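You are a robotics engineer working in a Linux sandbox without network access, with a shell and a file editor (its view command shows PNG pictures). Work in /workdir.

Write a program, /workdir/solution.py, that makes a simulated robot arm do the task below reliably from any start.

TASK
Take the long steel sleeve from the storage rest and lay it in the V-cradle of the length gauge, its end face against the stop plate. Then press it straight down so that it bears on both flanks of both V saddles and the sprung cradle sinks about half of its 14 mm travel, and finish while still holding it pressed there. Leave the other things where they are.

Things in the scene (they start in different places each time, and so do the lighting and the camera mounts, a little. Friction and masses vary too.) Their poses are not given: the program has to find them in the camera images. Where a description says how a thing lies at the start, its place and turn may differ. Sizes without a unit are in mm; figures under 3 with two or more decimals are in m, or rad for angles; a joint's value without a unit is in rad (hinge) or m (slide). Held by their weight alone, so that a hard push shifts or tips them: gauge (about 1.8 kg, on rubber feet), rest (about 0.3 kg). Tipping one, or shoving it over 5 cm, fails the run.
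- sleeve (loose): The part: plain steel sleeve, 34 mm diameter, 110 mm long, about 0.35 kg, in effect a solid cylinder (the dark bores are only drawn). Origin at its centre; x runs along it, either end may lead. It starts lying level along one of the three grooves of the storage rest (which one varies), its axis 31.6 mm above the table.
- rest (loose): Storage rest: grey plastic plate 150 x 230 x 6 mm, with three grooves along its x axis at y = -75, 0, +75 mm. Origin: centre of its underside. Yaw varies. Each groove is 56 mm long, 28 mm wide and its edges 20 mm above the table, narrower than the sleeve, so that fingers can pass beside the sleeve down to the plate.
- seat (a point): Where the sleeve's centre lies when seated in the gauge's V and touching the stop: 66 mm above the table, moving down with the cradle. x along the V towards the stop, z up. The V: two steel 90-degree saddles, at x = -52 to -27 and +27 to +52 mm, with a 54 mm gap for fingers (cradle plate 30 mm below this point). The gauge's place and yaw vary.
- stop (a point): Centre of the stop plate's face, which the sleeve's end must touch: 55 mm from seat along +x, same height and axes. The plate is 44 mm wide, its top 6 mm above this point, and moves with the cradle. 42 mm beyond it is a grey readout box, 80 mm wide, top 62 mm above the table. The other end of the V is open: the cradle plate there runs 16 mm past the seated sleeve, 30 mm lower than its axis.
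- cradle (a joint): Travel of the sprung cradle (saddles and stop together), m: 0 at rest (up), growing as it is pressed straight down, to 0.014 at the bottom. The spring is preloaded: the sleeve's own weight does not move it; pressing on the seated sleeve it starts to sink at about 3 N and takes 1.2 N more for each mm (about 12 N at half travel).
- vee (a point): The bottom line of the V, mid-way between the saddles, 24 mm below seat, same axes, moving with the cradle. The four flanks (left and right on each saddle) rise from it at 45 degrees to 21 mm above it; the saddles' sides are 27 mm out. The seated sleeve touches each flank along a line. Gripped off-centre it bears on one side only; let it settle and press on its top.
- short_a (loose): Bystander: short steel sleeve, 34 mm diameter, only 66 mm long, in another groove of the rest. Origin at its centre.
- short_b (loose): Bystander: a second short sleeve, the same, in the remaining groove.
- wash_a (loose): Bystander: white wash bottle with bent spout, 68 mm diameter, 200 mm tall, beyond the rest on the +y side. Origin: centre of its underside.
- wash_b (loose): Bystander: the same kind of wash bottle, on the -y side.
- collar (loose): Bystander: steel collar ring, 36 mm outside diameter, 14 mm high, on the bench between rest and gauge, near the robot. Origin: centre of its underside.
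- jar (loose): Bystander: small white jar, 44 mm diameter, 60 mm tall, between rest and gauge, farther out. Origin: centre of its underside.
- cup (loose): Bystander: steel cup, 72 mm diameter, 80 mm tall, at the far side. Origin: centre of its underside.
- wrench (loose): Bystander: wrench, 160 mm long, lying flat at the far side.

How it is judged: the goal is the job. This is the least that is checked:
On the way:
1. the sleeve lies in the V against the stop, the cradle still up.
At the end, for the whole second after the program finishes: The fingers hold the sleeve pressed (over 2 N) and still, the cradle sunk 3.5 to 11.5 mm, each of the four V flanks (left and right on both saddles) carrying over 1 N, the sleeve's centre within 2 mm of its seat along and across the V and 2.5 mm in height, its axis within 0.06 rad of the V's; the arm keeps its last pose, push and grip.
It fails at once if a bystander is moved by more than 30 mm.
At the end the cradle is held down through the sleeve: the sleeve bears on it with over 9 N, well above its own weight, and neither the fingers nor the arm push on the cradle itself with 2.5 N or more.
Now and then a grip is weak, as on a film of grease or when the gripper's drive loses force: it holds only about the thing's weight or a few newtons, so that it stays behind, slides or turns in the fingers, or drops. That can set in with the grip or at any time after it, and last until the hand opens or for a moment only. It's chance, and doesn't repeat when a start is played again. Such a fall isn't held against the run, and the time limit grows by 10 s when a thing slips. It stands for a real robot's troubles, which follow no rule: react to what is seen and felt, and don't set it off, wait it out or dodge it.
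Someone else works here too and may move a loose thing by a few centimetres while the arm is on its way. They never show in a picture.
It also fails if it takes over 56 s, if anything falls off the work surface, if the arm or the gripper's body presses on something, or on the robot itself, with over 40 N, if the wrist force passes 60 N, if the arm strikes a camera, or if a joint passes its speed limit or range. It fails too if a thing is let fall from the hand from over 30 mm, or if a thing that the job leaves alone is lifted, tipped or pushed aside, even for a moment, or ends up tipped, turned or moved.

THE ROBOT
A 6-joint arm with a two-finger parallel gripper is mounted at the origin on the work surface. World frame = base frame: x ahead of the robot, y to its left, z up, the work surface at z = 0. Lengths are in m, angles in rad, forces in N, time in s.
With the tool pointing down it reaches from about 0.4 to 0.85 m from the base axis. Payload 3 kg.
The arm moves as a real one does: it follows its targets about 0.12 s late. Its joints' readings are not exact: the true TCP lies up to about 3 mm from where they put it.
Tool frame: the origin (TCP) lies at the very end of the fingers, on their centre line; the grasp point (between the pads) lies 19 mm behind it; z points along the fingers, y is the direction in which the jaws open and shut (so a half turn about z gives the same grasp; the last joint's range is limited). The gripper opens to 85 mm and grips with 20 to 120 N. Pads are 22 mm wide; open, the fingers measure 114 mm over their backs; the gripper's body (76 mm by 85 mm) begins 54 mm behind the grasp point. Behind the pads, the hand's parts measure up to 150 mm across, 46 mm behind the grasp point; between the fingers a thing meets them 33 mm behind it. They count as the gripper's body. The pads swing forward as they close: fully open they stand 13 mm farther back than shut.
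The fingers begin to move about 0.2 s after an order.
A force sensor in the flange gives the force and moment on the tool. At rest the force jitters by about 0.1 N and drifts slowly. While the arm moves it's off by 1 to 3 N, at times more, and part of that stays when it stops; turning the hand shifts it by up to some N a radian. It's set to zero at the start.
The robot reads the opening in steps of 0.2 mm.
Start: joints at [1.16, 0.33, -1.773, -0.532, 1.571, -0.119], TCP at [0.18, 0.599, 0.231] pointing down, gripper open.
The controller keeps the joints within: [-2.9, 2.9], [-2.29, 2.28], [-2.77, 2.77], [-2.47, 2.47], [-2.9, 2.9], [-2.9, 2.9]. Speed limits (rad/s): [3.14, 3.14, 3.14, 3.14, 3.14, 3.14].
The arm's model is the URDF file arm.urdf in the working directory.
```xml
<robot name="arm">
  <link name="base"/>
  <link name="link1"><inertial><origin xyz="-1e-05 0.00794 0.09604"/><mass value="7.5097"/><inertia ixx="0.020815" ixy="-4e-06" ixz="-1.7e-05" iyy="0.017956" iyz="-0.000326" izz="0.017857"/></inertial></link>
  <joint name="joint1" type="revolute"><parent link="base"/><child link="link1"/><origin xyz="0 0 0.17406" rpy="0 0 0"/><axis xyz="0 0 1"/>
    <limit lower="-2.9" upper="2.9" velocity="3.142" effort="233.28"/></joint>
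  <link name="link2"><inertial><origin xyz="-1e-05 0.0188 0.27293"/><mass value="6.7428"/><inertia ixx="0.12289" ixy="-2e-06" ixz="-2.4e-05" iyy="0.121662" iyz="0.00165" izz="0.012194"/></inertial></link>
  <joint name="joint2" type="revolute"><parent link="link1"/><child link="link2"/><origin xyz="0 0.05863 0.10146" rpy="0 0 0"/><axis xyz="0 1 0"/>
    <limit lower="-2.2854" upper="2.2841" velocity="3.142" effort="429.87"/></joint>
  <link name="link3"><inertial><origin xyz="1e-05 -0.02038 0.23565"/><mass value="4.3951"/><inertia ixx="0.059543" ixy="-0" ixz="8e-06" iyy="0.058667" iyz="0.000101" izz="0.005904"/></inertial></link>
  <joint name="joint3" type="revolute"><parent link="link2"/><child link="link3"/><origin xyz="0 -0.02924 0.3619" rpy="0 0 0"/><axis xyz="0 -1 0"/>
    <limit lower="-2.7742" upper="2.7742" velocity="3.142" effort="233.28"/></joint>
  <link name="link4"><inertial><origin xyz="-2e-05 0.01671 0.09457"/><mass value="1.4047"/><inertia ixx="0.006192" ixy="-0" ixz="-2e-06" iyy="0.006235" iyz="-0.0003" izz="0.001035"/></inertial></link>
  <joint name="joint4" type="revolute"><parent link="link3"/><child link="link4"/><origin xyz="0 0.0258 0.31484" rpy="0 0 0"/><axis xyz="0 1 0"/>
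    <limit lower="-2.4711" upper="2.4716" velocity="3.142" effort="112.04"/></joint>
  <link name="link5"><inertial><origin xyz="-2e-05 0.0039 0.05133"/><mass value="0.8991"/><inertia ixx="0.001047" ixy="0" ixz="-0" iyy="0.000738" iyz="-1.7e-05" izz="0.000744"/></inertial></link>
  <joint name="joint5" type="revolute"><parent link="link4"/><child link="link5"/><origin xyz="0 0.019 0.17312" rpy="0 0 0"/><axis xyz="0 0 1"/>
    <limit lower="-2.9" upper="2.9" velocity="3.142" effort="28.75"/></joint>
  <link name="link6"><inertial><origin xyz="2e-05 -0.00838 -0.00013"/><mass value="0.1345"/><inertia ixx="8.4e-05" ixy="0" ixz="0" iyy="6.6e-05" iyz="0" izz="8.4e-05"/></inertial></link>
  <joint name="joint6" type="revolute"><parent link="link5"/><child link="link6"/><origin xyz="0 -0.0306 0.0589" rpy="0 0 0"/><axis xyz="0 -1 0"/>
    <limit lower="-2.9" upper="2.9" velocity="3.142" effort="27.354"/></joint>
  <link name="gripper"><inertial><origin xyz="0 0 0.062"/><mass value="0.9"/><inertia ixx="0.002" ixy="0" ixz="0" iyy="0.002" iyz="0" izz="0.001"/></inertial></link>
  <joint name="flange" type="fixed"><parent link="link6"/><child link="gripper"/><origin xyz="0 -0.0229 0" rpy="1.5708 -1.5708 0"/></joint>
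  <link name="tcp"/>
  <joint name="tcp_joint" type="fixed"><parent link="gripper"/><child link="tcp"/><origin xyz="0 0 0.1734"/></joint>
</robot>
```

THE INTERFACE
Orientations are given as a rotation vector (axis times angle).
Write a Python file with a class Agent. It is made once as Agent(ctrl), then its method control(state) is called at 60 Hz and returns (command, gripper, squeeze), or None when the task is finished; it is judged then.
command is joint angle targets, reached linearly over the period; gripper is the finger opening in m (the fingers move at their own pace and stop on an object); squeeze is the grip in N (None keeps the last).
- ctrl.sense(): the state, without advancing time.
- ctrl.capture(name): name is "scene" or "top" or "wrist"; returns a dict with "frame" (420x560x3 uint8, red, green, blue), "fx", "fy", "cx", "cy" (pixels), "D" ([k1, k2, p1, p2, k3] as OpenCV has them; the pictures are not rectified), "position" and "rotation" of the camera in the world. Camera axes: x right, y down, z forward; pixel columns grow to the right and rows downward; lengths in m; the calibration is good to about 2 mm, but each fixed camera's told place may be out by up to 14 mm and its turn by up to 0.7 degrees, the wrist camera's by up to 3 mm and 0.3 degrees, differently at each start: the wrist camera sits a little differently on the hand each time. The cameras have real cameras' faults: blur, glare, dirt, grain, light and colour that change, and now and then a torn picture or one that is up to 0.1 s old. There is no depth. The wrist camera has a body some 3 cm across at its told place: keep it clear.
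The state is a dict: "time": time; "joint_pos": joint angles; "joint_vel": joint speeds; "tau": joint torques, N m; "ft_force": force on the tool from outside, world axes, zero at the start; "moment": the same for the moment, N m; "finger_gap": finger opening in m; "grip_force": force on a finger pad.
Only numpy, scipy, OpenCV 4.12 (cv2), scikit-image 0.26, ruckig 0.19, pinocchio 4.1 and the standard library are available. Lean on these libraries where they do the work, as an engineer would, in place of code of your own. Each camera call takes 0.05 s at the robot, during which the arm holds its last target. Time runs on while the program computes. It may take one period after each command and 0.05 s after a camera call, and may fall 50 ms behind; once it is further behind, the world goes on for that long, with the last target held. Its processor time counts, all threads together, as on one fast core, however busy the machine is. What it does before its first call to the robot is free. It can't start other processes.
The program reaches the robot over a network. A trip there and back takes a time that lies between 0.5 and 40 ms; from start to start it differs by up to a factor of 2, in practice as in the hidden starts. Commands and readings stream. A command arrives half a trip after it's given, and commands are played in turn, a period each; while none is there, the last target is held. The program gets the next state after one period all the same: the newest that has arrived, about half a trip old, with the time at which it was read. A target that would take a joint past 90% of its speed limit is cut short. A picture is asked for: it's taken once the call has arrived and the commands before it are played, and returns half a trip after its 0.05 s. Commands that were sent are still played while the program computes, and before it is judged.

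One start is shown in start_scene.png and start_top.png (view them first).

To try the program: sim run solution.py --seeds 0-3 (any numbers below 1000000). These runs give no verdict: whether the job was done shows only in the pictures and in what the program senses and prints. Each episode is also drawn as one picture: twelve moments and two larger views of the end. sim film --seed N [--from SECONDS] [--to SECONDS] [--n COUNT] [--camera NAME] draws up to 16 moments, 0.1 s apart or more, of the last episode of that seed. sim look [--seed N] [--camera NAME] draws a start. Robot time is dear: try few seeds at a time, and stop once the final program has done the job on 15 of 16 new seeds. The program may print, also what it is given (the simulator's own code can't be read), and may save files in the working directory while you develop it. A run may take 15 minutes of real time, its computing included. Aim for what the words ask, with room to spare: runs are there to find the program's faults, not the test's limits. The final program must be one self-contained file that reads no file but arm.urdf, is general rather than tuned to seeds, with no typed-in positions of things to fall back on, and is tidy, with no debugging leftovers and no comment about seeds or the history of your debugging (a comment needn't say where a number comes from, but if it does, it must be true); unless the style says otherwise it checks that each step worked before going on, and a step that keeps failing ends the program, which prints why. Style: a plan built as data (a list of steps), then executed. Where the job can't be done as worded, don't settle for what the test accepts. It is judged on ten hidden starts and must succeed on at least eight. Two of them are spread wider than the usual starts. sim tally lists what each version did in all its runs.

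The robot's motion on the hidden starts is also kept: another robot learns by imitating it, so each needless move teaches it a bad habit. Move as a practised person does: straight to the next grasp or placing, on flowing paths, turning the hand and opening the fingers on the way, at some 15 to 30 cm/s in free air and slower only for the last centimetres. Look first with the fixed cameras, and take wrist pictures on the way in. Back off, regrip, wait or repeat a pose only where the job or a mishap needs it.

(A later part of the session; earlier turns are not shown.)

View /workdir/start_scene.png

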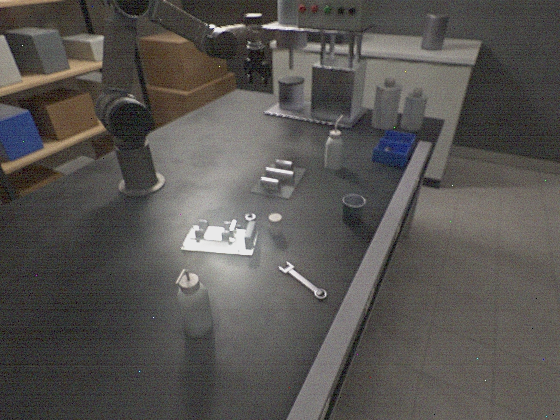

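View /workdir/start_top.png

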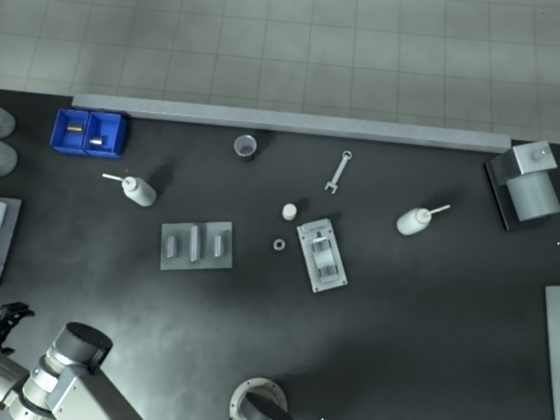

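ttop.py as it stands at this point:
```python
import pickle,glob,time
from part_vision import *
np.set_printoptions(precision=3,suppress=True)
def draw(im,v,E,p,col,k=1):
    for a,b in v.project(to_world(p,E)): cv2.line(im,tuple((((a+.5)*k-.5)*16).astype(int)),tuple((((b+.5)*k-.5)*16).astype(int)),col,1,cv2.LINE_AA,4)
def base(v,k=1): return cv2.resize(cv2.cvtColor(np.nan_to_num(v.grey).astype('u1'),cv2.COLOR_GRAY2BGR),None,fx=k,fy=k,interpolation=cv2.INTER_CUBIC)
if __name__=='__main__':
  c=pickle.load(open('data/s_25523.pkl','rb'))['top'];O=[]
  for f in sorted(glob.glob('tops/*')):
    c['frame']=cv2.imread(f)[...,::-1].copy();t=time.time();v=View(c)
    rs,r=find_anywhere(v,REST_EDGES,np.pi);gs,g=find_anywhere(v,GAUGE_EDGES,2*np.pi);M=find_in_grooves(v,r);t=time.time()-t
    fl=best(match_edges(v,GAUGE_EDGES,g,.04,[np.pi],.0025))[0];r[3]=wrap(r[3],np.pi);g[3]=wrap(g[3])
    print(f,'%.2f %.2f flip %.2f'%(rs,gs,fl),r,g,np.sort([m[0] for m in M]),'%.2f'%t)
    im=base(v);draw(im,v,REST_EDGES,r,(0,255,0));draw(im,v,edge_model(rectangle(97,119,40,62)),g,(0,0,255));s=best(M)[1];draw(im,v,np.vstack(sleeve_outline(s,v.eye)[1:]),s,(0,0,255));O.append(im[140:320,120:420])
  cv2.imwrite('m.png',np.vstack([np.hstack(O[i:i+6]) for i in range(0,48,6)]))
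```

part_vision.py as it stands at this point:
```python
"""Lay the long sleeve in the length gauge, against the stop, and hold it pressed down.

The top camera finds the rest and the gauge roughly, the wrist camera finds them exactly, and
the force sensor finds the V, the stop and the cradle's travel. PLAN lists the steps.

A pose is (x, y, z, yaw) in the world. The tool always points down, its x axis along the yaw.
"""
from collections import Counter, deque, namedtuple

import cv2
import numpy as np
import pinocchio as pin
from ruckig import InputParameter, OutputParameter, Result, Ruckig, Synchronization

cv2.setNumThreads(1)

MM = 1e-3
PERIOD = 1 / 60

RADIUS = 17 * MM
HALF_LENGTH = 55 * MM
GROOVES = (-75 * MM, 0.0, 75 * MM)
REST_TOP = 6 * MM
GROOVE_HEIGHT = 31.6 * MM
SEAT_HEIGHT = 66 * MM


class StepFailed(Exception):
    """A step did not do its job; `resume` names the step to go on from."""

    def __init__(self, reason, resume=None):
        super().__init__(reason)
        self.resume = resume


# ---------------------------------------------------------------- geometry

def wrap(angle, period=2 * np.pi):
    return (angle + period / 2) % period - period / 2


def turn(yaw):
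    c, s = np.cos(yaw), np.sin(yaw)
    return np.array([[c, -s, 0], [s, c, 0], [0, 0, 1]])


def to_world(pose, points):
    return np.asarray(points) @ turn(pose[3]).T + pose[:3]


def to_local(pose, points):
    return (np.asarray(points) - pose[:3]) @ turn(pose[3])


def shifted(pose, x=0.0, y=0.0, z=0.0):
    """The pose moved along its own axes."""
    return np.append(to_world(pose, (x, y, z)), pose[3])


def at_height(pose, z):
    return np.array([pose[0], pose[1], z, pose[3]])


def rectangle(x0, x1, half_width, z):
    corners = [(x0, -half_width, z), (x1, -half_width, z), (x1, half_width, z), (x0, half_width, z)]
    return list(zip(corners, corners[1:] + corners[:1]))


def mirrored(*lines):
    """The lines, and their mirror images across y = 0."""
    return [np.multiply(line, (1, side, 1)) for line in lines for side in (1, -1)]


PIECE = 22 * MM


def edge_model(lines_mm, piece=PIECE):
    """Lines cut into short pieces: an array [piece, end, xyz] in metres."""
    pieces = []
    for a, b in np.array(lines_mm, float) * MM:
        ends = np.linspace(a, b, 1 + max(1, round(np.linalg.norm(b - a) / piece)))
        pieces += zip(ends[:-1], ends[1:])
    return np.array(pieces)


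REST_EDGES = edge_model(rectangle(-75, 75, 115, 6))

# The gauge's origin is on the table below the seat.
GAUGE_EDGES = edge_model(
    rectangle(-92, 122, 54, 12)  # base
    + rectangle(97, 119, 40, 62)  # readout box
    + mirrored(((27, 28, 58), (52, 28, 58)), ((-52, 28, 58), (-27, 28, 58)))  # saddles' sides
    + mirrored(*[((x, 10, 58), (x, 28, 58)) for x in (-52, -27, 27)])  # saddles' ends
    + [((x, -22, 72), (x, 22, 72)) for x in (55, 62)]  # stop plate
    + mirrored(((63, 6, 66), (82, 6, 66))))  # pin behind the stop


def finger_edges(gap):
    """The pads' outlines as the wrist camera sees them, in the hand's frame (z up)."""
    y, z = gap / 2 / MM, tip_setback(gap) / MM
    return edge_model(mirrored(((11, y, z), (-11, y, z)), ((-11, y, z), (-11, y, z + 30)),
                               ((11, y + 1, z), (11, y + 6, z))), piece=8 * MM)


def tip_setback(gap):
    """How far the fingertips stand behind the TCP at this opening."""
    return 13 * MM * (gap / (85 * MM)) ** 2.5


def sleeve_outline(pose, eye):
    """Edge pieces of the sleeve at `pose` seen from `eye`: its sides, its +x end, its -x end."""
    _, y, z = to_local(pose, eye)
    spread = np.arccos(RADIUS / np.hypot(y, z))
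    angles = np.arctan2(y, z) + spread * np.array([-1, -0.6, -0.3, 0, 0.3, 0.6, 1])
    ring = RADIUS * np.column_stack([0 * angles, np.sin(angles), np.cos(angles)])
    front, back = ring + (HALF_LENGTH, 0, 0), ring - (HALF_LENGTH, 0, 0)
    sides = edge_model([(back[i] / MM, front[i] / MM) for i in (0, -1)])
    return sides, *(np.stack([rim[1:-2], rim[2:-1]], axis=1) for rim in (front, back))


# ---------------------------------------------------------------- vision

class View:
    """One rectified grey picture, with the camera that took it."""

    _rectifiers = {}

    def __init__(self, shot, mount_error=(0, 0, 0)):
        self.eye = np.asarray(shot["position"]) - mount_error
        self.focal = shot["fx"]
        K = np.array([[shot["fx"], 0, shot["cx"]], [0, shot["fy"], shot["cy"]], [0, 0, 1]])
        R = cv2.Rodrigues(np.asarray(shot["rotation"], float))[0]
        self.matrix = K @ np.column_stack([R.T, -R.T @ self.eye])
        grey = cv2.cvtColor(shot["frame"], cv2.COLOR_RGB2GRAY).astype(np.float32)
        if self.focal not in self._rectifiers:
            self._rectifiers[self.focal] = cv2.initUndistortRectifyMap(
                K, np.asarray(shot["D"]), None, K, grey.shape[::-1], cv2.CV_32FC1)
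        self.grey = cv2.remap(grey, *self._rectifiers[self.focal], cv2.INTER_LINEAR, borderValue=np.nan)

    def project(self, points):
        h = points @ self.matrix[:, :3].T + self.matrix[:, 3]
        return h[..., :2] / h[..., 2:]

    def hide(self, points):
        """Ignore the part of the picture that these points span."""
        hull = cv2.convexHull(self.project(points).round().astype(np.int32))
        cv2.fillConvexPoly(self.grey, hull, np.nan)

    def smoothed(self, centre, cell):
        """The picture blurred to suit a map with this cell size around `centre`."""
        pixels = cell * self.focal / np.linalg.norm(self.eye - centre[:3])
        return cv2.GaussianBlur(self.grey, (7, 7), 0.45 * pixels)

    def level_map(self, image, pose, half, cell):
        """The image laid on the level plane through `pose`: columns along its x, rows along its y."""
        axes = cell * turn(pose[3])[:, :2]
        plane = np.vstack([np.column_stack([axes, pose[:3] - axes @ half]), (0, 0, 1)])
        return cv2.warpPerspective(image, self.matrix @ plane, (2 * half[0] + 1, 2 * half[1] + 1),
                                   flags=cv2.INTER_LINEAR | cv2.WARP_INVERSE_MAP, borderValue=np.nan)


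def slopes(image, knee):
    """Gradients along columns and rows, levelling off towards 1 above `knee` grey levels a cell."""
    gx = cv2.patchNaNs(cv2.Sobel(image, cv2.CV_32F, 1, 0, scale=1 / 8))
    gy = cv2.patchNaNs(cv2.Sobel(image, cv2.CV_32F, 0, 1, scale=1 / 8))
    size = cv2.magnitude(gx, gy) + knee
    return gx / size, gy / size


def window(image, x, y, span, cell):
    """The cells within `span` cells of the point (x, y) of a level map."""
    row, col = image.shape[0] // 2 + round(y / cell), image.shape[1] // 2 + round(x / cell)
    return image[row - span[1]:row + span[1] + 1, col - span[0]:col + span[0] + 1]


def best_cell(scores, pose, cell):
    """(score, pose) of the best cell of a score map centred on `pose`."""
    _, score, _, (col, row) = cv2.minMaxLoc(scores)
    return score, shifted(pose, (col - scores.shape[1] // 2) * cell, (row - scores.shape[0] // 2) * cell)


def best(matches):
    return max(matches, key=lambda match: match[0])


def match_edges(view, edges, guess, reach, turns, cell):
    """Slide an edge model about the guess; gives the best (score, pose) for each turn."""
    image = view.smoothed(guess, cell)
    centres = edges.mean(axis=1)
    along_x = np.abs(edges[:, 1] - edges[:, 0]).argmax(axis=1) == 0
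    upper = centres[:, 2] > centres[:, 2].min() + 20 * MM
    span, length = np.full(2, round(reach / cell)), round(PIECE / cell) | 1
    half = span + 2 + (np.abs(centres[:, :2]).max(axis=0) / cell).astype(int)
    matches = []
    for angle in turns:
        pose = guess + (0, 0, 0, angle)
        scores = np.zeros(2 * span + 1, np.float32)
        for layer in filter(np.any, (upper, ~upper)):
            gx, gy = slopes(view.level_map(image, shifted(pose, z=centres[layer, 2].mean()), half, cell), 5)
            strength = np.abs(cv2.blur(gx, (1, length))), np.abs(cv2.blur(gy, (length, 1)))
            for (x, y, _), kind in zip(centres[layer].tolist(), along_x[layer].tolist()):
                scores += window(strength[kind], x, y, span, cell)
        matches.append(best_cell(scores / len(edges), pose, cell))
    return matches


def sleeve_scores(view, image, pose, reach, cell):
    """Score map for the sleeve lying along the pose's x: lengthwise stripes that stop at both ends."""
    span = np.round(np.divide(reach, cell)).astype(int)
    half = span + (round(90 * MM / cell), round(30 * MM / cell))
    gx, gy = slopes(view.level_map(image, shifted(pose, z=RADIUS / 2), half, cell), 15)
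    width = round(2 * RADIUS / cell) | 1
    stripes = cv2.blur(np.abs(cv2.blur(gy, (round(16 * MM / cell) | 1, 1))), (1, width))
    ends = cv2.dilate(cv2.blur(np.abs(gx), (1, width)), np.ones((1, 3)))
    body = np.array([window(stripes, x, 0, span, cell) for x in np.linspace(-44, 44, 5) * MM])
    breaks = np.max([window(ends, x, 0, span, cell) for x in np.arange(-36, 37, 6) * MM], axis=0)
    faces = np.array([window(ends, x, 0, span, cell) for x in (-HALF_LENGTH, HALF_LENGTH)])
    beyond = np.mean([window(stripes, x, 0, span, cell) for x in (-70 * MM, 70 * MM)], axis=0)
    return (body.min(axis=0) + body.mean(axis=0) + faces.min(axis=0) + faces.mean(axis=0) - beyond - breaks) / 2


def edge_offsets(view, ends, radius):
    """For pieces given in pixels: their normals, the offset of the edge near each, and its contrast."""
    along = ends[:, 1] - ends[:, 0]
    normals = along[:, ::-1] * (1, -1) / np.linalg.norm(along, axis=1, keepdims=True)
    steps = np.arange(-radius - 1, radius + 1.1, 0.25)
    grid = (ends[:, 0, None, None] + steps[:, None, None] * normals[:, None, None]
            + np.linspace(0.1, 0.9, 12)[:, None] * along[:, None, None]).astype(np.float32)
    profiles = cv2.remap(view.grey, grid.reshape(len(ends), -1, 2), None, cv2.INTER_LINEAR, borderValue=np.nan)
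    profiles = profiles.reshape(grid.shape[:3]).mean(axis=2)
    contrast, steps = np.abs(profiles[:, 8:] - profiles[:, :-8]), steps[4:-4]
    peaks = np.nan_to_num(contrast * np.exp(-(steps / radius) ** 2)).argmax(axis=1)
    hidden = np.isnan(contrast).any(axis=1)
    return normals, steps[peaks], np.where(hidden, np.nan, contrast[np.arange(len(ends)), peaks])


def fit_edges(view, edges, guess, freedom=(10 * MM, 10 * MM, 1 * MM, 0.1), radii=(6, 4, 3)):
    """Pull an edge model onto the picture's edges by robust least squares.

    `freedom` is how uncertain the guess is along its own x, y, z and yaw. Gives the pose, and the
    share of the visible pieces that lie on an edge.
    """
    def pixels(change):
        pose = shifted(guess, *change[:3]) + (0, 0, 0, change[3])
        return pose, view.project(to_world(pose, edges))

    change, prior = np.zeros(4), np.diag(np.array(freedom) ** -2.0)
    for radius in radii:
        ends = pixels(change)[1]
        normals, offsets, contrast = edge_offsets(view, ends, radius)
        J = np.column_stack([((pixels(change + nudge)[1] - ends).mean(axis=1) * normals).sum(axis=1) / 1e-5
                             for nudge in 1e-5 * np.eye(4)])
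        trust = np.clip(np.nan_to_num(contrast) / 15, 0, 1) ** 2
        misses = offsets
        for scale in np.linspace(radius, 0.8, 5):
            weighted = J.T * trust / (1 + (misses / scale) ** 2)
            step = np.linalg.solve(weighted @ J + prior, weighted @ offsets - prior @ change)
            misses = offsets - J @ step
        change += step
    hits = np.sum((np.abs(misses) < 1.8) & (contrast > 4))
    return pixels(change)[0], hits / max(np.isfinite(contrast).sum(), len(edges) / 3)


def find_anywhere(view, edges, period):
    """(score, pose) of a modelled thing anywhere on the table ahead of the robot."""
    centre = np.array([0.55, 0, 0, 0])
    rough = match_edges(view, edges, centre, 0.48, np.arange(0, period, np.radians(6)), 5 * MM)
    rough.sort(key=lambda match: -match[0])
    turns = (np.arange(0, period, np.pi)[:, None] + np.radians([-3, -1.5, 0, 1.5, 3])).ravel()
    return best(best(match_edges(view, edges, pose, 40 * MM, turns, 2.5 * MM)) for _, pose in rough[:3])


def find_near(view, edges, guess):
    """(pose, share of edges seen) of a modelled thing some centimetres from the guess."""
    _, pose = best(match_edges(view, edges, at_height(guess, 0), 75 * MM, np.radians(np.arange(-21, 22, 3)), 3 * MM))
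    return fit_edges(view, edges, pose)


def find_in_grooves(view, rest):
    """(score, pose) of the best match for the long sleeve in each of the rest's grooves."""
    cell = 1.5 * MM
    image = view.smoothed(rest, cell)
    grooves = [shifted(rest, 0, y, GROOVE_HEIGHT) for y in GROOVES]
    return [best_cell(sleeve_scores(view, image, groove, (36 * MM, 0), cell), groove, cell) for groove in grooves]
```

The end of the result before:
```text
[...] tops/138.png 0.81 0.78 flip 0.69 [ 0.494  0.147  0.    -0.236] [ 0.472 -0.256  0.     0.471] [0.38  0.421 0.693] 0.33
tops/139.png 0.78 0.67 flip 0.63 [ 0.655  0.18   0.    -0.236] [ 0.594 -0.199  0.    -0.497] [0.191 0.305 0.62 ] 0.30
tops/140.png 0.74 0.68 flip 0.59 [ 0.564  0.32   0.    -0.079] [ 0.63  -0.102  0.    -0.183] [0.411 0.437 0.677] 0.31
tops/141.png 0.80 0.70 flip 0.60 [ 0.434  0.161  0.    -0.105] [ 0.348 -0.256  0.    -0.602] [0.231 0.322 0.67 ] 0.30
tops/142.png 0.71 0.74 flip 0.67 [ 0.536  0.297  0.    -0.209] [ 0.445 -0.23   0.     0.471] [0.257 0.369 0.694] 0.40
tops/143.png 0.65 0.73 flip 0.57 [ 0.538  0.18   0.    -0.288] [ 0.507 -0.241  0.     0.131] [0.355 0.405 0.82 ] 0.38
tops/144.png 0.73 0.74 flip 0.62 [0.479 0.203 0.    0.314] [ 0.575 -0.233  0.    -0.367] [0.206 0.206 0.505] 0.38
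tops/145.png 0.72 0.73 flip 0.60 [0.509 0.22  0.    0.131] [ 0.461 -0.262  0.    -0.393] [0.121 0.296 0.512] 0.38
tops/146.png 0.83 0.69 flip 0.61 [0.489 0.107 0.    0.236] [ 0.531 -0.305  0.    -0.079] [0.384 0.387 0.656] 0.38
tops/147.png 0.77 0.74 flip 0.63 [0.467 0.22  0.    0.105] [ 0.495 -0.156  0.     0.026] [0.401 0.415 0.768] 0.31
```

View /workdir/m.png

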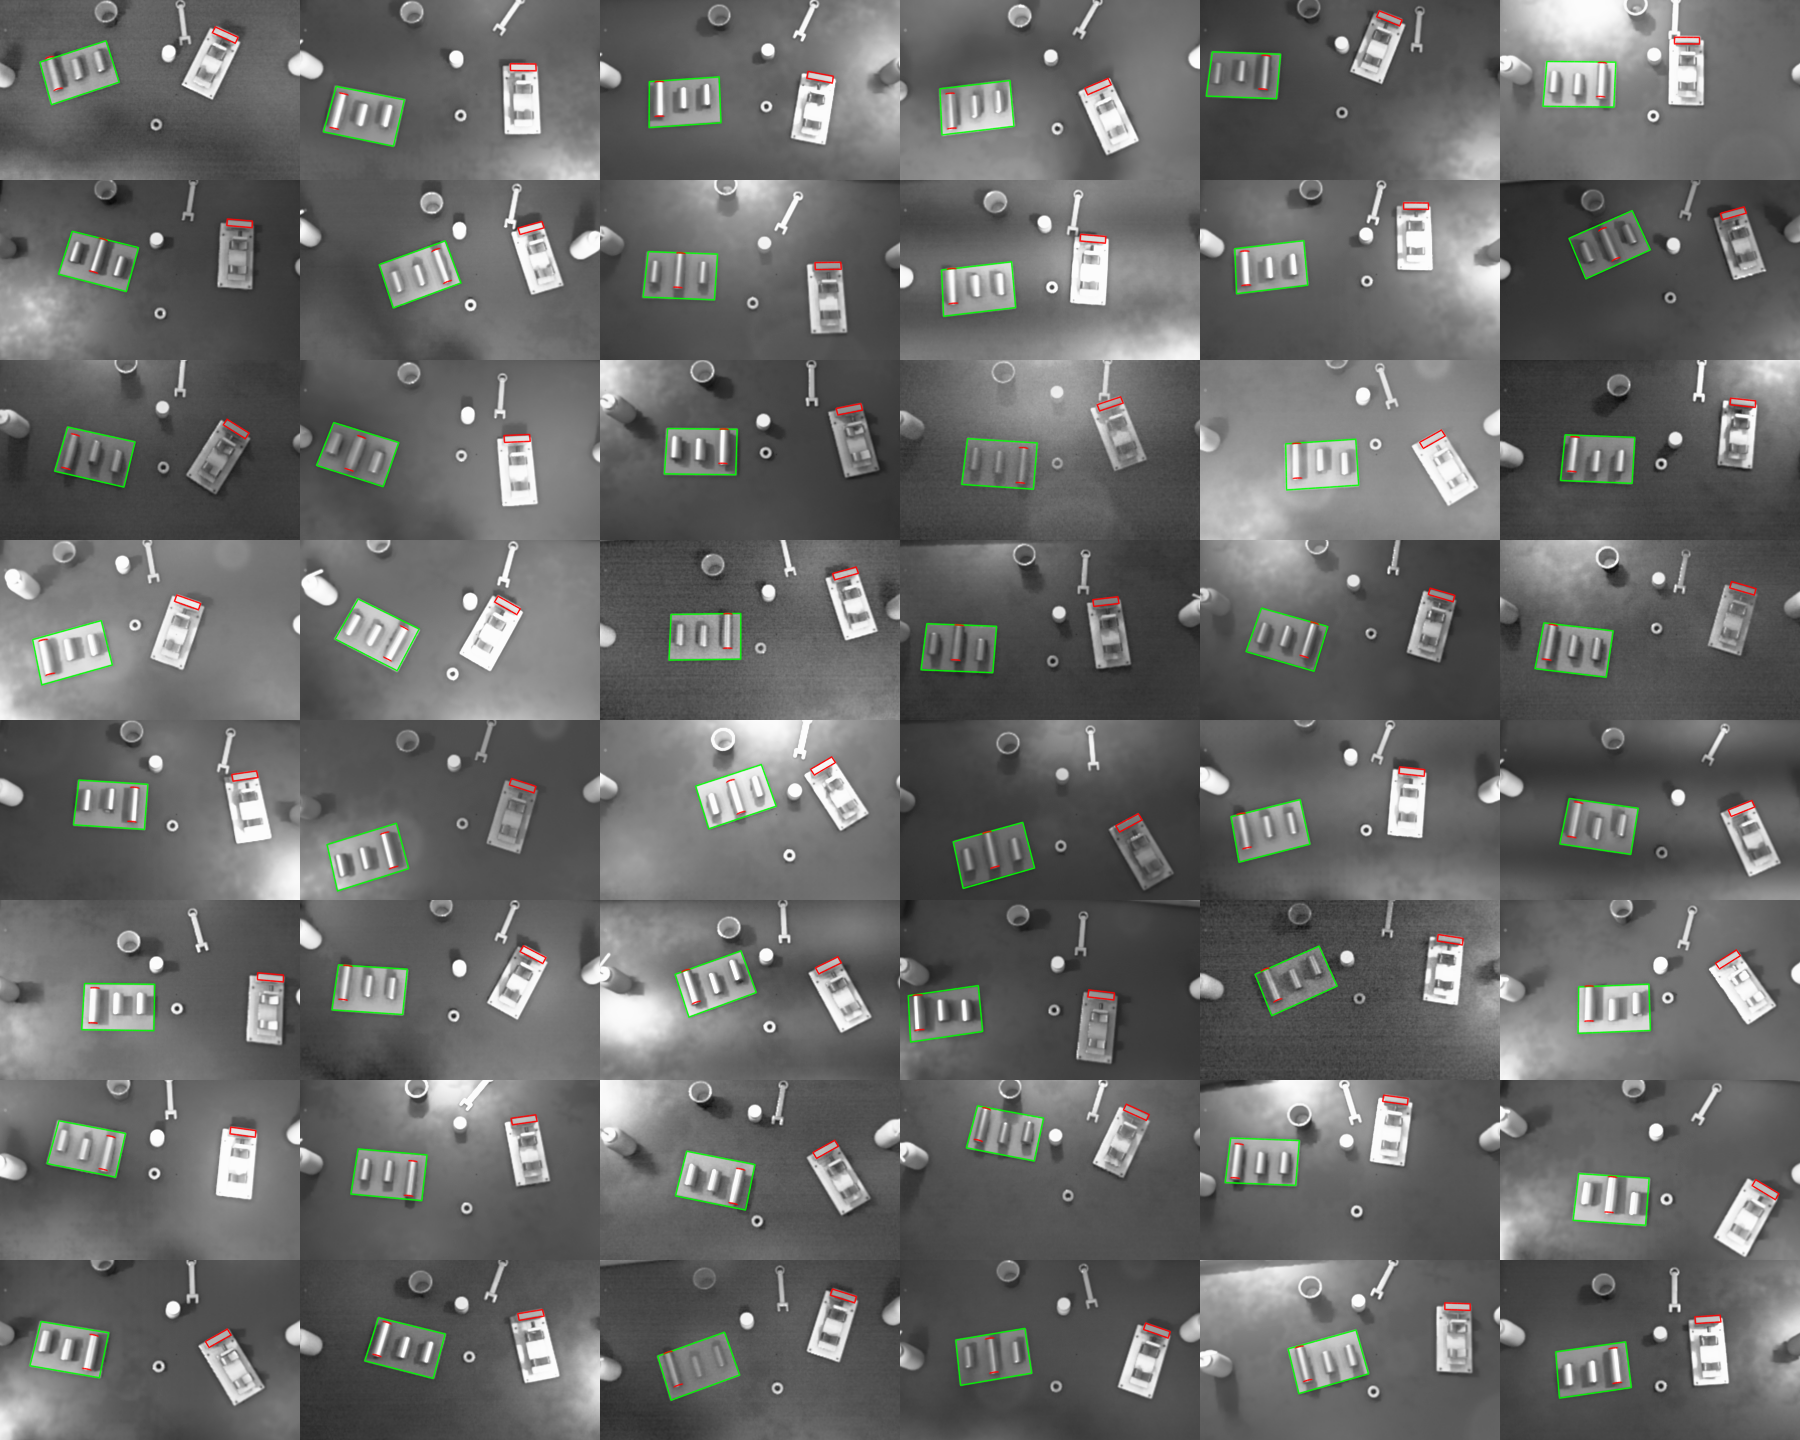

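```bash
cd /workdir; cat >> part_vision.py <<'E'


def hide_hand(view, hand, gap):
    y, z = gap / 2 / MM, tip_setback(gap) / MM
    finger = [(12, y - 1, z), (12, y + 9, z), (-12, y - 1, z), (-12, y - 1, 45), (14, y + 16, 22), (16, y + 16, 45)]
    knuckle = [(19, y, 42), (19, y + 38, 48), (20, 70, 90), (0, y - 1, 45), (20, y - 10, 80)]
    palm = [(20, 45, 68), (20, 0, 68), (30, 0, 100), (30, 45, 100)]
    for part in mirrored(finger, knuckle, palm):
        view.hide(to_world(hand, part * MM))
E
cat > twr.py <<'E'
from ttop import *
from scipy.spatial.transform import Rotation as Ro
X=pin.SE3(Ro.from_matrix([[0.00112606,-0.965123,-0.261796],[0.999998,0.00149115,-0.0011959],[0.00154456,-0.261794,0.965123]]).as_matrix(),np.array([0.0650161,-0.0137036,-0.142132]))
def hand(c):
    T=pin.SE3(Ro.from_rotvec(c['rotation']).as_matrix(),c['position'])*X.inverse();return np.append(T.translation,np.arctan2(T.rotation[1,0],T.rotation[0,0]))
if __name__=='__main__':
 O=[]
 for k in (99525,25523,30937,9948):
    c=pickle.load(open(f'data/s_{k}.pkl','rb'))['wrist'];v=View(c);h=hand(c);E=finger_edges(.0853);p,s=fit_edges(v,E,h,(.004,.004,.001,.002),(10,6,3));print(k,to_local(h,p[:3])*1e3,s)
    if k in(99525,9948): im=base(v);draw(im,v,E,p,(0,255,0));O.append(im)
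 for k in (99525,9948):
    v=View(pickle.load(open(f'data/s_{k}.pkl','rb'))['top']);r=find_anywhere(v,REST_EDGES,np.pi)[1];g=find_anywhere(v,GAUGE_EDGES,2*np.pi)[1];print(r,g)
    for i,c in enumerate(pickle.load(open(f'data/w_{k}.pkl','rb'))):
        v=View(c);h=hand(c);F=finger_edges(.058);f,fs=fit_edges(v,F,h,(.004,.004,.001,.002),(10,6,3));hide_hand(v,f,.058);t=time.time()
        E,q=(REST_EDGES,r) if i<4 else (GAUGE_EDGES,g);p,s=find_near(v,E,q);t=time.time()-t
        print(i,p*1e3,'%.2f t %.3f'%(s,t),to_local(h,f[:3])*1e3,round(fs,2));im=base(v);draw(im,v,E,p,(0,255,0));draw(im,v,F,f,(255,255,0))
        if i<4:
            M=find_in_grooves(v,p);s=best(M)[1];print('    ',np.array([m[0] for m in M]),s*1e3);draw(im,v,np.vstack(sleeve_outline(s,v.eye)),s,(0,0,255))
        if i in(1,2,4,5,7):O.append(im)
 cv2.imwrite('m.png',np.vstack([np.hstack(O[i:i+3]) for i in range(0,12,3)]))
E
python twr.py
```

View /workdir/m.png

```text
99525 [-2.198 -1.441  1.139] 0.8125
25523 [-1.798  1.544  0.691] 0.8125
30937 [-0.712 -0.871  0.773] 0.75
9948 [-3.135 -0.9   -0.184] 0.6875
[0.489 0.242 0.    0.157] [ 0.477 -0.257  0.     5.733]
0 [474.285 237.767  -0.541 158.31 ] 1.00 t 0.020 [-3.557 -1.372  0.951] 0.94
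     [0.202 0.397 0.576] [469.868 313.012  31.059 158.31 ]
1 [474.28  237.892  -0.593 158.375] 0.95 t 0.022 [-3.541 -1.384  1.017] 0.81
     [0.197 0.115 0.526] [466.895 312.663  31.007 158.375]
2 [478.526 213.223   0.    161.209] 0.97 t 0.022 [-2.63  -1.429  0.831] 0.81
     [0.    0.1   0.247] [487.216 290.621  31.6   161.209]
3 [474.059 237.268  -0.477 162.256] 1.00 t 0.023 [-3.54  -1.34   0.827] 0.88
     [0.251 0.337 0.359] [481.187 314.433  31.123 162.256]
4 [ 468.46  -259.87     1.744 5752.353] 0.90 t 0.037 [-3.377 -1.228  1.12 ] 0.69
5 [ 468.187 -260.463    1.297 5759.456] 0.80 t 0.035 [-2.056 -0.703 -0.59 ] 0.81
6 [ 468.704 -259.857    2.574 5750.081] 1.00 t 0.037 [-0.611 -1.17  -0.399] 0.69
7 [ 467.625 -260.202    0.735 5754.725] 0.62 t 0.038 [-2.158 -0.67  -0.381] 0.81
8 [ 469.966 -261.397    0.51  5745.51 ] 0.73 t 0.030 [-2.182 -1.379  0.738] 0.81
[0.578 0.222 0.    2.827] [ 0.547 -0.259  0.     5.838]
0 [ 559.923  216.316   -1.135 2828.487] 1.00 t 0.017 [-3.488 -0.915  0.272] 0.88
     [0.09  0.792 0.352] [ 557.069  217.24    30.465 2828.487]
1 [ 559.83   216.299   -1.147 2828.85 ] 0.96 t 0.019 [-2.945 -0.864  0.064] 0.81
     [0.182 0.759 0.171] [ 556.975  217.222   30.453 2828.85 ]
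2 [ 559.778  216.091   -0.999 2829.974] 1.00 t 0.035 [-2.914 -0.805  0.272] 0.81
     [0.133 0.163 0.091] [ 569.772  212.871   30.601 2829.974]
3 [ 559.708  216.414   -1.181 2832.277] 0.96 t 0.018 [-2.555 -0.833 -0.217] 0.81
     [0.054 0.271 0.351] [ 554.024  139.494   30.419 2832.277]
4 [ 547.545 -269.238    0.911 5831.554] 0.92 t 0.035 [-3.208 -1.257 -0.014] 0.81
5 [ 546.957 -268.897    0.375 5830.702] 0.87 t 0.032 [-4.226 -0.72   0.352] 0.94
6 [ 475.771 -234.108    1.078 5828.82 ] 0.56 t 0.040 [-1.392 -0.731 -0.255] 0.94
7 [ 547.56  -269.49     0.659 5838.489] 0.91 t 0.045 [-4.304 -0.735  0.531] 0.94
8 [ 548.907 -270.838   -0.078 5823.013] 0.90 t 0.035 [-2.741 -0.827  0.5  ] 0.81
```

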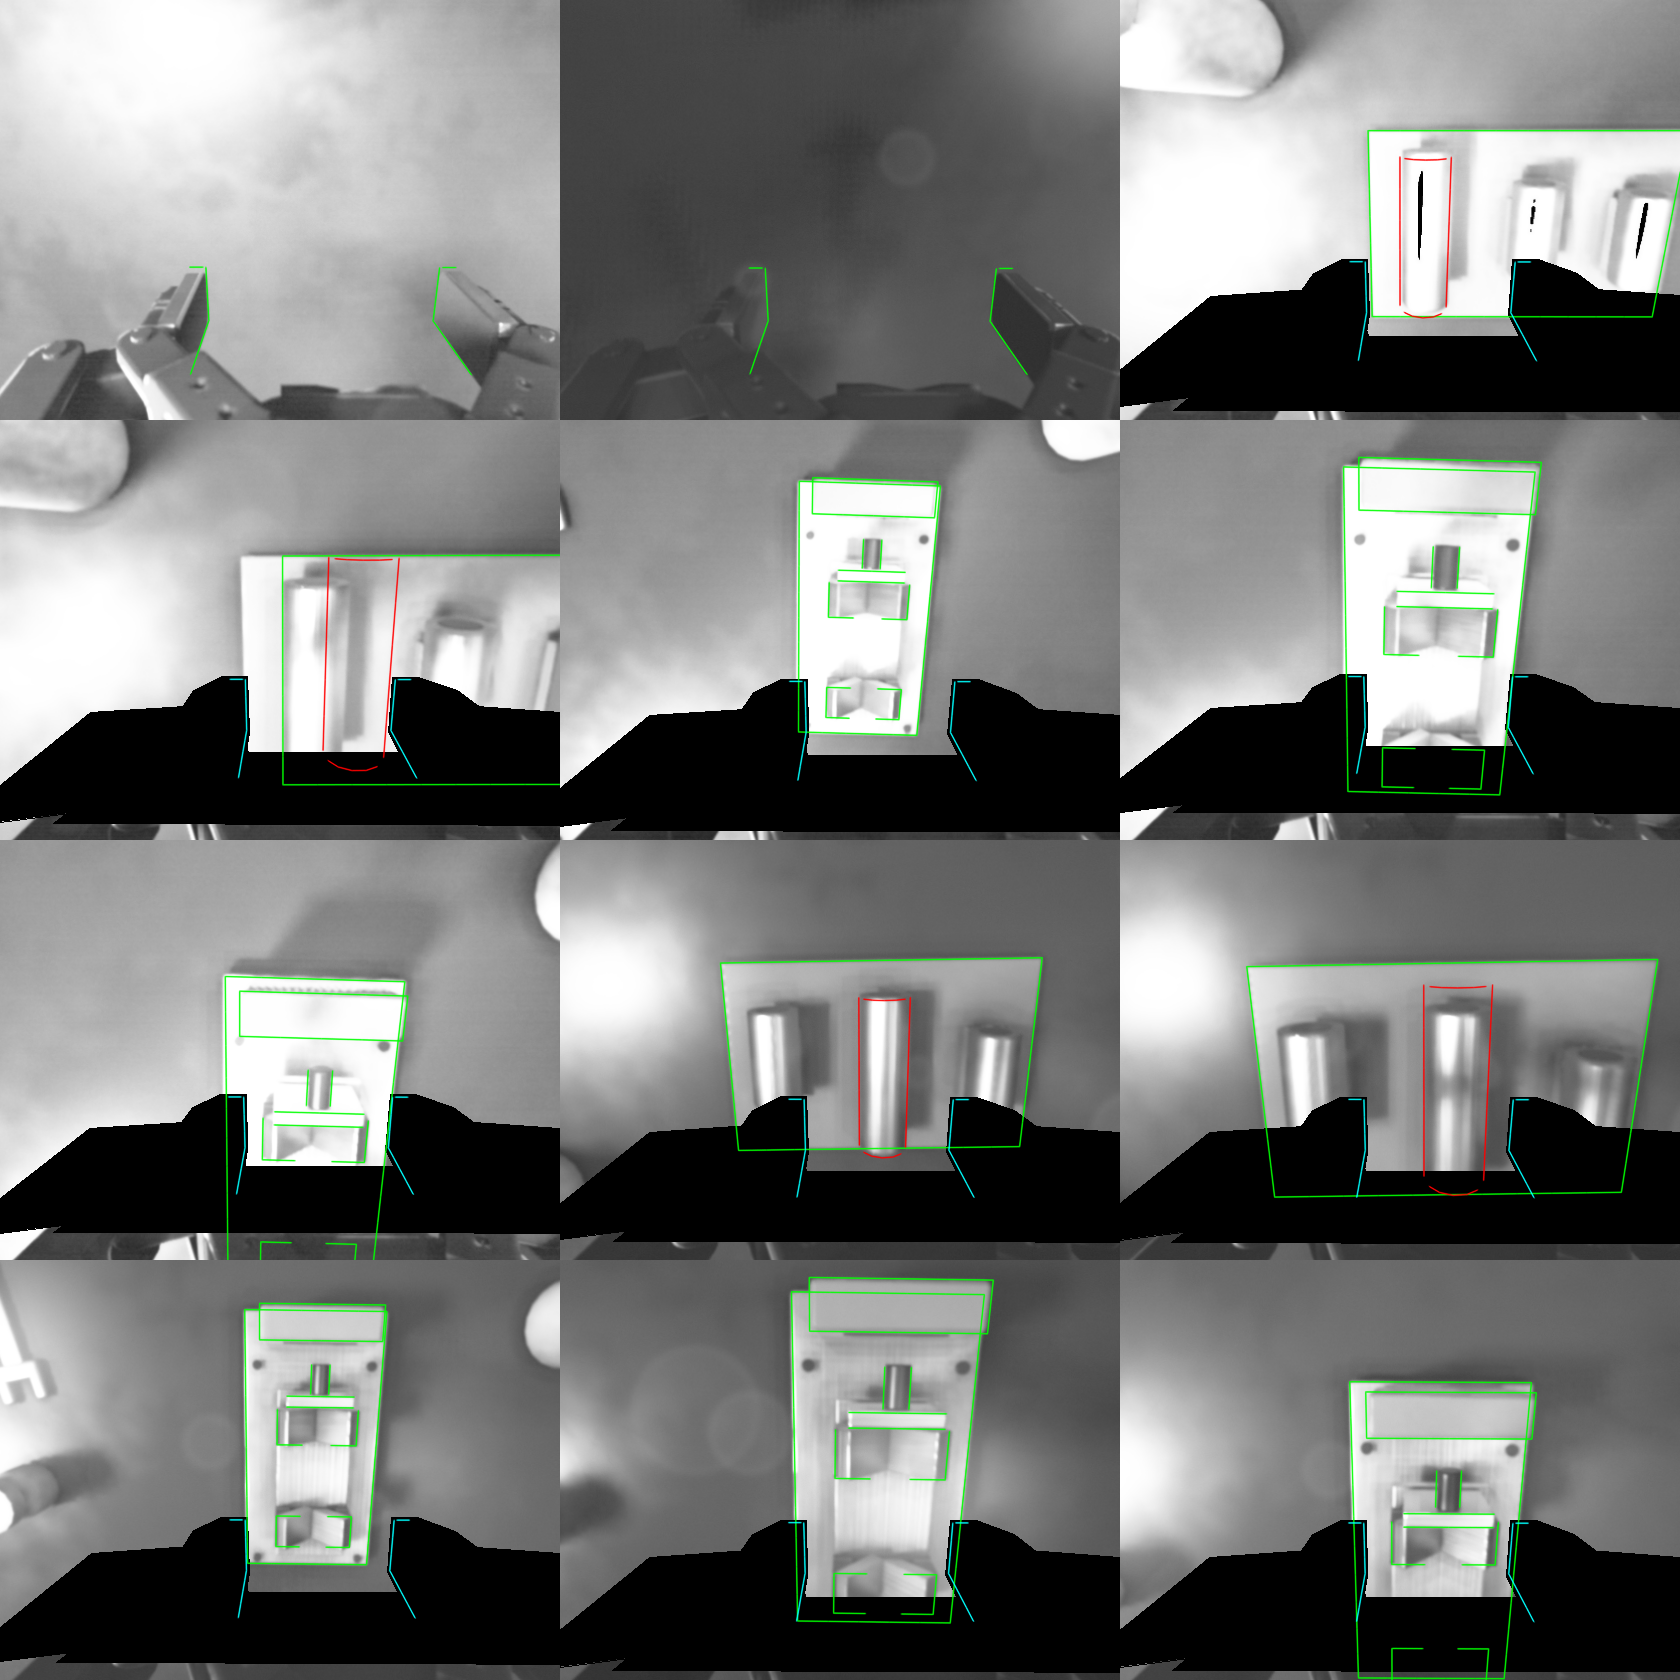

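```bash
cd /workdir; python - <<'E'
s=open('part_vision.py').read()
s=s.replace("palm = [(20, 45, 68), (20, 0, 68), (30, 0, 100), (30, 45, 100)]","palm = [(10, 70, 76), (10, 0, 76), (10, 0, 92), (10, 70, 92)]")
s=s.replace("(20, 70, 90), (0, y - 1, 45), (20, y - 10, 80)]","(16, 70, 92), (0, y - 1, 45), (10, y - 10, 80)]")
s=s.replace("rectangle(97, 119, 40, 62)","rectangle(97, 118.5, 39.5, 62)")
s+='''

def align_ends(view, sleeve, reach, ends=(0, 1)):
    """(score, pose): the sleeve moved along its axis to where the picture shows the rims of its ends."""
    shifts = np.arange(-reach, reach, 0.25 * MM)
    rims = sleeve_outline(sleeve, view.eye)[1:]
    image = cv2.GaussianBlur(view.grey, (5, 5), 1)
    scores = np.zeros(len(shifts))
    for end in ends:
        rim = np.linspace(rims[end][:, 0], rims[end][:, 1], 6).reshape(-1, 3)
        before, after = (
            cv2.remap(image, view.project(to_world(sleeve, rim + np.multiply.outer(x, [[1, 0, 0]]))).astype(np.float32),
                      None, cv2.INTER_LINEAR, borderValue=np.nan)
            for x in (shifts - 0.7 * MM, shifts + 0.7 * MM))
        contrast = np.nan_to_num(np.abs(after - before))
        scores += np.mean(contrast / (contrast + 25), axis=1) / len(ends)
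    return scores.max(), shifted(sleeve, shifts[scores.argmax()])
'''
open('part_vision.py','w').write(s)
E
cat > part_agent.py <<'E'


# ---------------------------------------------------------------- motion

TRAVEL_SPEED = 0.28
NEAR_SPEED = 0.16
GRASP_GAP = 60 * MM
RELEASE_GAP = 46 * MM
SQUEEZE = 60.0
GRASP_DEPTH = 18 * MM  # of the TCP below the sleeve's axis
CLEAR_HEIGHT = 0.23  # of the TCP, above the wash bottles
LOOK_HEIGHT = 0.15
CARRY_HEIGHT = 0.095
PRESS_FORCE = 12.0


class Arm:
    """Jerk-limited motion of the tool. The generators yield once for each control period."""

    TOOL_DOWN = np.diag([1.0, -1.0, -1.0])

    def __init__(self):
        self.model = pin.buildModelFromUrdf("arm.urdf")
        self.data = self.model.createData()
        self.tcp = self.model.getFrameId("tcp")
        self.ruckig, self.path, self.sample = Ruckig(4, PERIOD), InputParameter(4), OutputParameter(4)
        self.path.max_acceleration = [0.9, 0.9, 0.9, 4.0]
        self.path.max_jerk = [7.0, 7.0, 7.0, 30.0]
        self.path.synchronization = Synchronization.Phase
        self.forces = deque(maxlen=12)
        self.state = self.joints = None
        self.opening = 85 * MM

    def read(self, state):
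        self.state = state
        self.forces.append(np.asarray(state["ft_force"]))
        if self.joints is None:
            self.joints = np.array(state["joint_pos"])
            self.path.current_position = self.pose.tolist()

    @property
    def pose(self):
        """Where the tool is."""
        pin.framesForwardKinematics(self.model, self.data, np.asarray(self.state["joint_pos"]))
        frame = self.data.oMf[self.tcp]
        return np.append(frame.translation, np.arctan2(frame.rotation[1, 0], frame.rotation[0, 0]))

    @property
    def command(self):
        """Where the tool was last told to be."""
        return np.array(self.path.current_position)

    @property
    def gap(self):
        return self.state["finger_gap"]

    def force(self, samples=2):
        """The mean of the latest force readings along the hand's x, its y, and up."""
        return np.mean(list(self.forces)[-samples:], axis=0) @ turn(self.command[3])

    def step_towards(self, goal, speed):
        """Advance the command by one period; true once it has arrived."""
        bearing = np.arctan2(goal[1], goal[0])
        target = [*goal[:3], bearing + wrap(goal[3] - bearing)]
        way = np.abs(goal[:3] - self.command[:3]) + 1e-9
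        if target != self.path.target_position or speed != self.speed:
            self.path.target_position, self.speed = target, speed
            self.path.max_velocity = [speed * way.max() / np.linalg.norm(way)] * 3 + [1.4]
        result = self.ruckig.update(self.path, self.sample)
        self.sample.pass_to_input(self.path)
        self.joints = self.solve(self.command)
        return result == Result.Finished

    def solve(self, pose):
        goal, joints = pin.SE3(turn(pose[3]) @ self.TOOL_DOWN, pose[:3]), self.joints
        for _ in range(2):
            J = pin.computeFrameJacobian(self.model, self.data, joints, self.tcp)
            pin.framesForwardKinematics(self.model, self.data, joints)
            error = pin.log(self.data.oMf[self.tcp].actInv(goal)).vector
            joints = joints + J.T @ np.linalg.solve(J @ J.T + 1e-5 * np.eye(6), error)
        return np.clip(joints, self.model.lowerPositionLimit + 0.02, self.model.upperPositionLimit - 0.02)

    def move(self, goal, speed, blend=0.0, until=None):
        """Go to the goal, or to within `blend` of it. True if `until` cut the move short."""
        while True:
            arrived = self.step_towards(goal, speed)
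            yield
            if until and until():
                return True
            if arrived or np.linalg.norm(goal[:3] - self.command[:3]) < blend:
                return False

    def wait(self, seconds, until=None):
        for _ in range(round(seconds / PERIOD)):
            yield
            if until and until():
                return True
        return False


class Agent:
    def __init__(self, ctrl):
        self.ctrl = ctrl
        self.arm = Arm()
        self.mount_error = np.zeros(3)
        self.job = self.execute()

    def control(self, state):
        self.arm.read(state)
        try:
            next(self.job)
        except StopIteration:
            return None
        return self.arm.joints, self.arm.opening, SQUEEZE

    def wrist_view(self):
        shot = self.ctrl.capture("wrist")
        self.arm.read(self.ctrl.sense())
        return View(shot, turn(self.arm.pose[3]) @ self.mount_error)

    def execute(self):
        arm = self.arm; L=self.log
        v = View(self.ctrl.capture("top"))
        rest = find_anywhere(v, REST_EDGES, np.pi)[1]; rest[3]=wrap(rest[3],np.pi)
        gauge = find_anywhere(v, GAUGE_EDGES, 2*np.pi)[1]
        s = best(find_in_grooves(v, rest))[1]
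        look = at_height(shifted(s+(rest-s)/4, -0.025), LOOK_HEIGHT); arm.opening=GRASP_GAP
        yield; L('go')
        yield from arm.move(at_height(look, CLEAR_HEIGHT), TRAVEL_SPEED, blend=0.07)
        yield from arm.move(look, TRAVEL_SPEED)
        yield from arm.wait(0.12); L('look')
        v=self.wrist_view(); h=arm.pose
        f,sh=fit_edges(v,finger_edges(arm.gap),h,(.004,.004,.001,.002),(10,6,3)); self.mount_error[1]=to_local(h,f[:3])[1]; L('mount',to_local(h,f[:3])*1e3,sh)
        v=self.wrist_view(); hide_hand(v,arm.pose,arm.gap)
        rest,sh=find_near(v,REST_EDGES,rest); M=find_in_grooves(v,rest); sc,s=align_ends(v,best(M)[1],.008); L('sleeve',sh,[m[0] for m in M],sc,s*1e3)
        g=shifted(s,z=-GRASP_DEPTH)
        yield from arm.move(at_height(g,.06),TRAVEL_SPEED,blend=.015); L('glance')
        self.wrist_view()
        yield from arm.move(g,NEAR_SPEED,blend=.012); arm.opening=0
        yield from arm.move(g,NEAR_SPEED); L('down')
        yield from arm.wait(1.2,until=lambda: arm.state['grip_force']>30); L('gripped')
        v=self.wrist_view(); sc,p=align_ends(v,shifted(arm.pose,z=GRASP_DEPTH),.012,(0,)); L('inhand',sc,to_local(arm.pose,p[:3])*1e3)
        yield from arm.move(at_height(g,CARRY_HEIGHT),TRAVEL_SPEED,blend=.045); L('lifted')
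        yield from arm.move(at_height(shifted(gauge,-.01),CARRY_HEIGHT),TRAVEL_SPEED)
        yield from arm.wait(0.12); L('look')
        for _ in range(2):
            v=self.wrist_view(); h=arm.pose; sc,p=align_ends(v,shifted(h,z=GRASP_DEPTH),.012,(0,)); off=to_local(h,p[:3])[0]
            hide_hand(v,h,arm.gap); v.hide(to_world(p,np.vstack(sleeve_outline(p,v.eye)).reshape(-1,3)*1.05))
            gauge,sh=find_near(v,GAUGE_EDGES,gauge); L('gauge',gauge*1e3,sh,sc,off*1e3)
        land=at_height(shifted(gauge,-.006),SEAT_HEIGHT-GRASP_DEPTH)
        yield from arm.move(at_height(land,.078),NEAR_SPEED,blend=.006)
        yield from arm.move(shifted(land,z=.006),NEAR_SPEED,blend=.001); L('slow')
        yield from arm.move(shifted(land,z=-.008),.012,blend=.012); f0=arm.force(4)
        r=yield from arm.move(shifted(land,z=-.008),.012,until=lambda: arm.force()[2]-f0[2]>2.5); L('touch',r)
        land[2]=arm.pose[2]+.0003
        yield from arm.move(land,.05); yield from arm.wait(.15); L('slide'); f0=arm.force(4)
        r=yield from arm.move(shifted(land,.016),.008,until=lambda: arm.force()[0]-f0[0]<-4); L('stop',r)
        p=arm.pose; arm.opening=RELEASE_GAP
        yield from arm.move(shifted(land,to_local(land,p[:3])[0]),.05)
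        yield from arm.wait(1,until=lambda: arm.gap>.039); L('released')
        top=at_height(gauge,land[2]+GRASP_DEPTH+RADIUS)
        yield from arm.move(shifted(top,z=.006),NEAR_SPEED,blend=.008); arm.opening=0
        yield from arm.move(shifted(top,z=.006),NEAR_SPEED); yield from arm.wait(.12)
        v=self.wrist_view(); L('pic')
        yield from arm.wait(1,until=lambda: arm.gap<.002); L('shut'); f0=arm.force(6)
        r=yield from arm.move(shifted(top,z=-.011),.012,until=lambda: arm.force()[2]-f0[2]>10); L('pressed',r)
        yield from arm.move(arm.command,.01)
        yield from arm.wait(.6); L('end',arm.force(6)-f0,top*1e3); self.wrist_view()
E
cat > part_dev.py <<'E'

import pickle
np.set_printoptions(precision=2,suppress=True,linewidth=200)
class Rec:
    def __init__(s,c): s.c=c; s.shots=[]; s.sense=c.sense
    def capture(s,n):
        d=s.c.capture(n); s.shots.append(dict(d,name=n,state=s.c.sense())); return d
Base=Agent
class Agent(Base):
    def __init__(s,c): super().__init__(Rec(c)); s.rows=[]; s.marks=[]
    def log(s,*a): print('%.2f'%s.arm.state['time'],*[round(float(x),2) if isinstance(x,(float,np.floating)) else x for x in a],'|',s.arm.pose*1e3); s.marks.append((s.arm.state['time'],a[0]))
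    def control(s,st):
        try: r=super().control(st)
        except Exception:
            import traceback; print(traceback.format_exc()); r=None
        s.rows.append([st['time'],*s.arm.pose,*s.arm.command,*s.arm.force(1),*(st['moment']@turn(s.arm.command[3])),st['finger_gap'],st['grip_force']])
        if r is None:
            k=int(abs(s.ctrl.shots[0]['position'][0])*1e7)%100000; print('key',k)
            pickle.dump((s.ctrl.shots,np.array(s.rows),s.marks),open(f'/workdir/data/r_{k}.pkl','wb'))
        return r
E
cat part_vision.py part_agent.py part_dev.py > dev.py; sim run dev.py --seeds 0-1; python -c "import matplotlib"
```

```text
seed 0: ran (14.36 s, 0.16 s of it while the program computed)
  peaks (forces smoothed over 0.04 s; joint_speed as a share of its limit): {'wrist_N': 23.09, 'joint_speed': 0.23}
  printed:
    0.23 go | [ 179.72  598.35  230.73 1278.98]
    2.52 look | [462.49 296.18 153.45 159.89]
    2.58 mount [-3.69 -1.05  1.34] 0.81 | [462.61 295.82 152.37 158.67]
    2.63 sleeve 1.0 [0.2948898673057556, 0.2916144132614136, 0.5074651837348938] 0.37 [470.31 313.67  31.2  160.31] | [462.6  295.66 151.82 158.21]
    3.18 glance | [470.19 302.1   96.97 150.69]
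    3.88 down | [468.57 309.2   13.99 154.88]
    4.06 gripped | [469.89 312.24  12.76 158.37]
    4.12 inhand 0.73 [11.75 -0.   18.  ] | [469.94 312.5   12.76 158.69]
    4.48 lifted | [471.33 314.16  27.93 160.24]
    7.07 look | [ 469.4  -249.74   95.85 -543.55]
    7.13 gauge [ 449.2  -247.39    1.53 5761.48] 0.67 0.69 6.25 | [ 469.   -250.56   95.59 -546.17]
    7.19 gauge [ 453.12 -248.83    1.92 5749.43] 0.68 0.7 6.25 | [ 468.76 -250.97   95.43 -547.37]
    7.88 slow | [ 449.08 -246.77   63.9  -537.59]
    8.54 touch True | [ 449.36 -246.98   52.14 -536.55]
    8.97 slide | [ 449.4  -247.01   51.16 -536.55]
    9.69 stop True | [ 449.58 -247.14   50.29 -536.54]
    9.97 released | [ 450.54 -247.75   50.8  -536.51]
    10.73 pic | [ 451.55 -248.64   90.7  -536.55]
    10.88 shut | [ 452.19 -249.12   92.24 -536.55]
    12.38 pressed False | [ 454.02 -249.61   78.49 -533.84]
    13.00 end [-0.76 -1.65 10.45] [ 453.12 -248.83   87.44 5749.43] | [ 454.04 -249.62   77.53 -533.84]
    key 99525
seed 1: ran (14.37 s, 0.27 s of it while the program computed)
  peaks (forces smoothed over 0.04 s; joint_speed as a share of its limit): {'wrist_N': 15.78, 'joint_speed': 0.32}
  printed:
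    0.34 go | [ 179.72  598.35  230.73 1278.98]
    3.17 look | [466.82 113.71 153.37 -74.57]
    3.23 mount [-1.33  1.88  0.3 ] 0.75 | [466.86 113.34 152.42 -75.95]
    3.29 sleeve 1.0 [0.6604282259941101, 0.3710952699184418, 0.3850824534893036] 0.32 [497.59  72.53  30.53 -64.69] | [466.8  113.11 151.77 -76.74]
    3.84 glance | [484.54  89.    96.09 -75.1 ]
    4.54 down | [492.64  72.79  13.47 -69.98]
    4.72 gripped | [495.82  72.45  12.02 -67.07]
    4.78 inhand 0.42 [ 0.5  0.  18. ] | [496.25  72.46  12.22 -66.55]
    5.15 lifted | [499.09  72.45  27.64 -65.34]
    6.72 look | [ 515.66 -204.45   96.54  494.64]
    6.78 gauge [ 537.71 -218.73    1.68  490.03] 0.9 0.59 1.0 | [ 515.59 -204.63   96.11  496.4 ]
    6.83 gauge [ 531.87 -222.11    1.52  492.33] 1.0 0.55 0.75 | [ 515.53 -204.64   95.87  496.99]
    7.53 slow | [ 526.72 -225.21   63.22  492.68]
    8.53 touch True | [ 527.53 -225.65   47.64  492.69]
    8.97 slide | [ 527.11 -225.1    45.86  493.11]
    9.92 stop True | [ 529.23 -223.66   45.75  489.06]
    10.22 released | [ 530.34 -223.15   46.14  489.37]
    10.97 pic | [ 530.08 -222.99   87.74  491.27]
    11.12 shut | [ 531.03 -222.37   88.32  493.05]
    12.21 pressed True | [ 533.19 -222.98   79.45  492.74]
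    13.01 end [-11.35   4.47  11.91] [ 531.87 -222.11   82.94  492.33] | [ 533.41 -223.12   78.02  492.74]
    key 25523
seed 0 drawn, picture: /workdir/pics/film_8_0.png
seed 1 drawn, picture: /workdir/pics/film_8_1.png
2 run
Traceback (most recent call last):
  File "<string>", line 1, in <module>
    import matplotlib
ModuleNotFoundError: No module named 'matplotlib'
```

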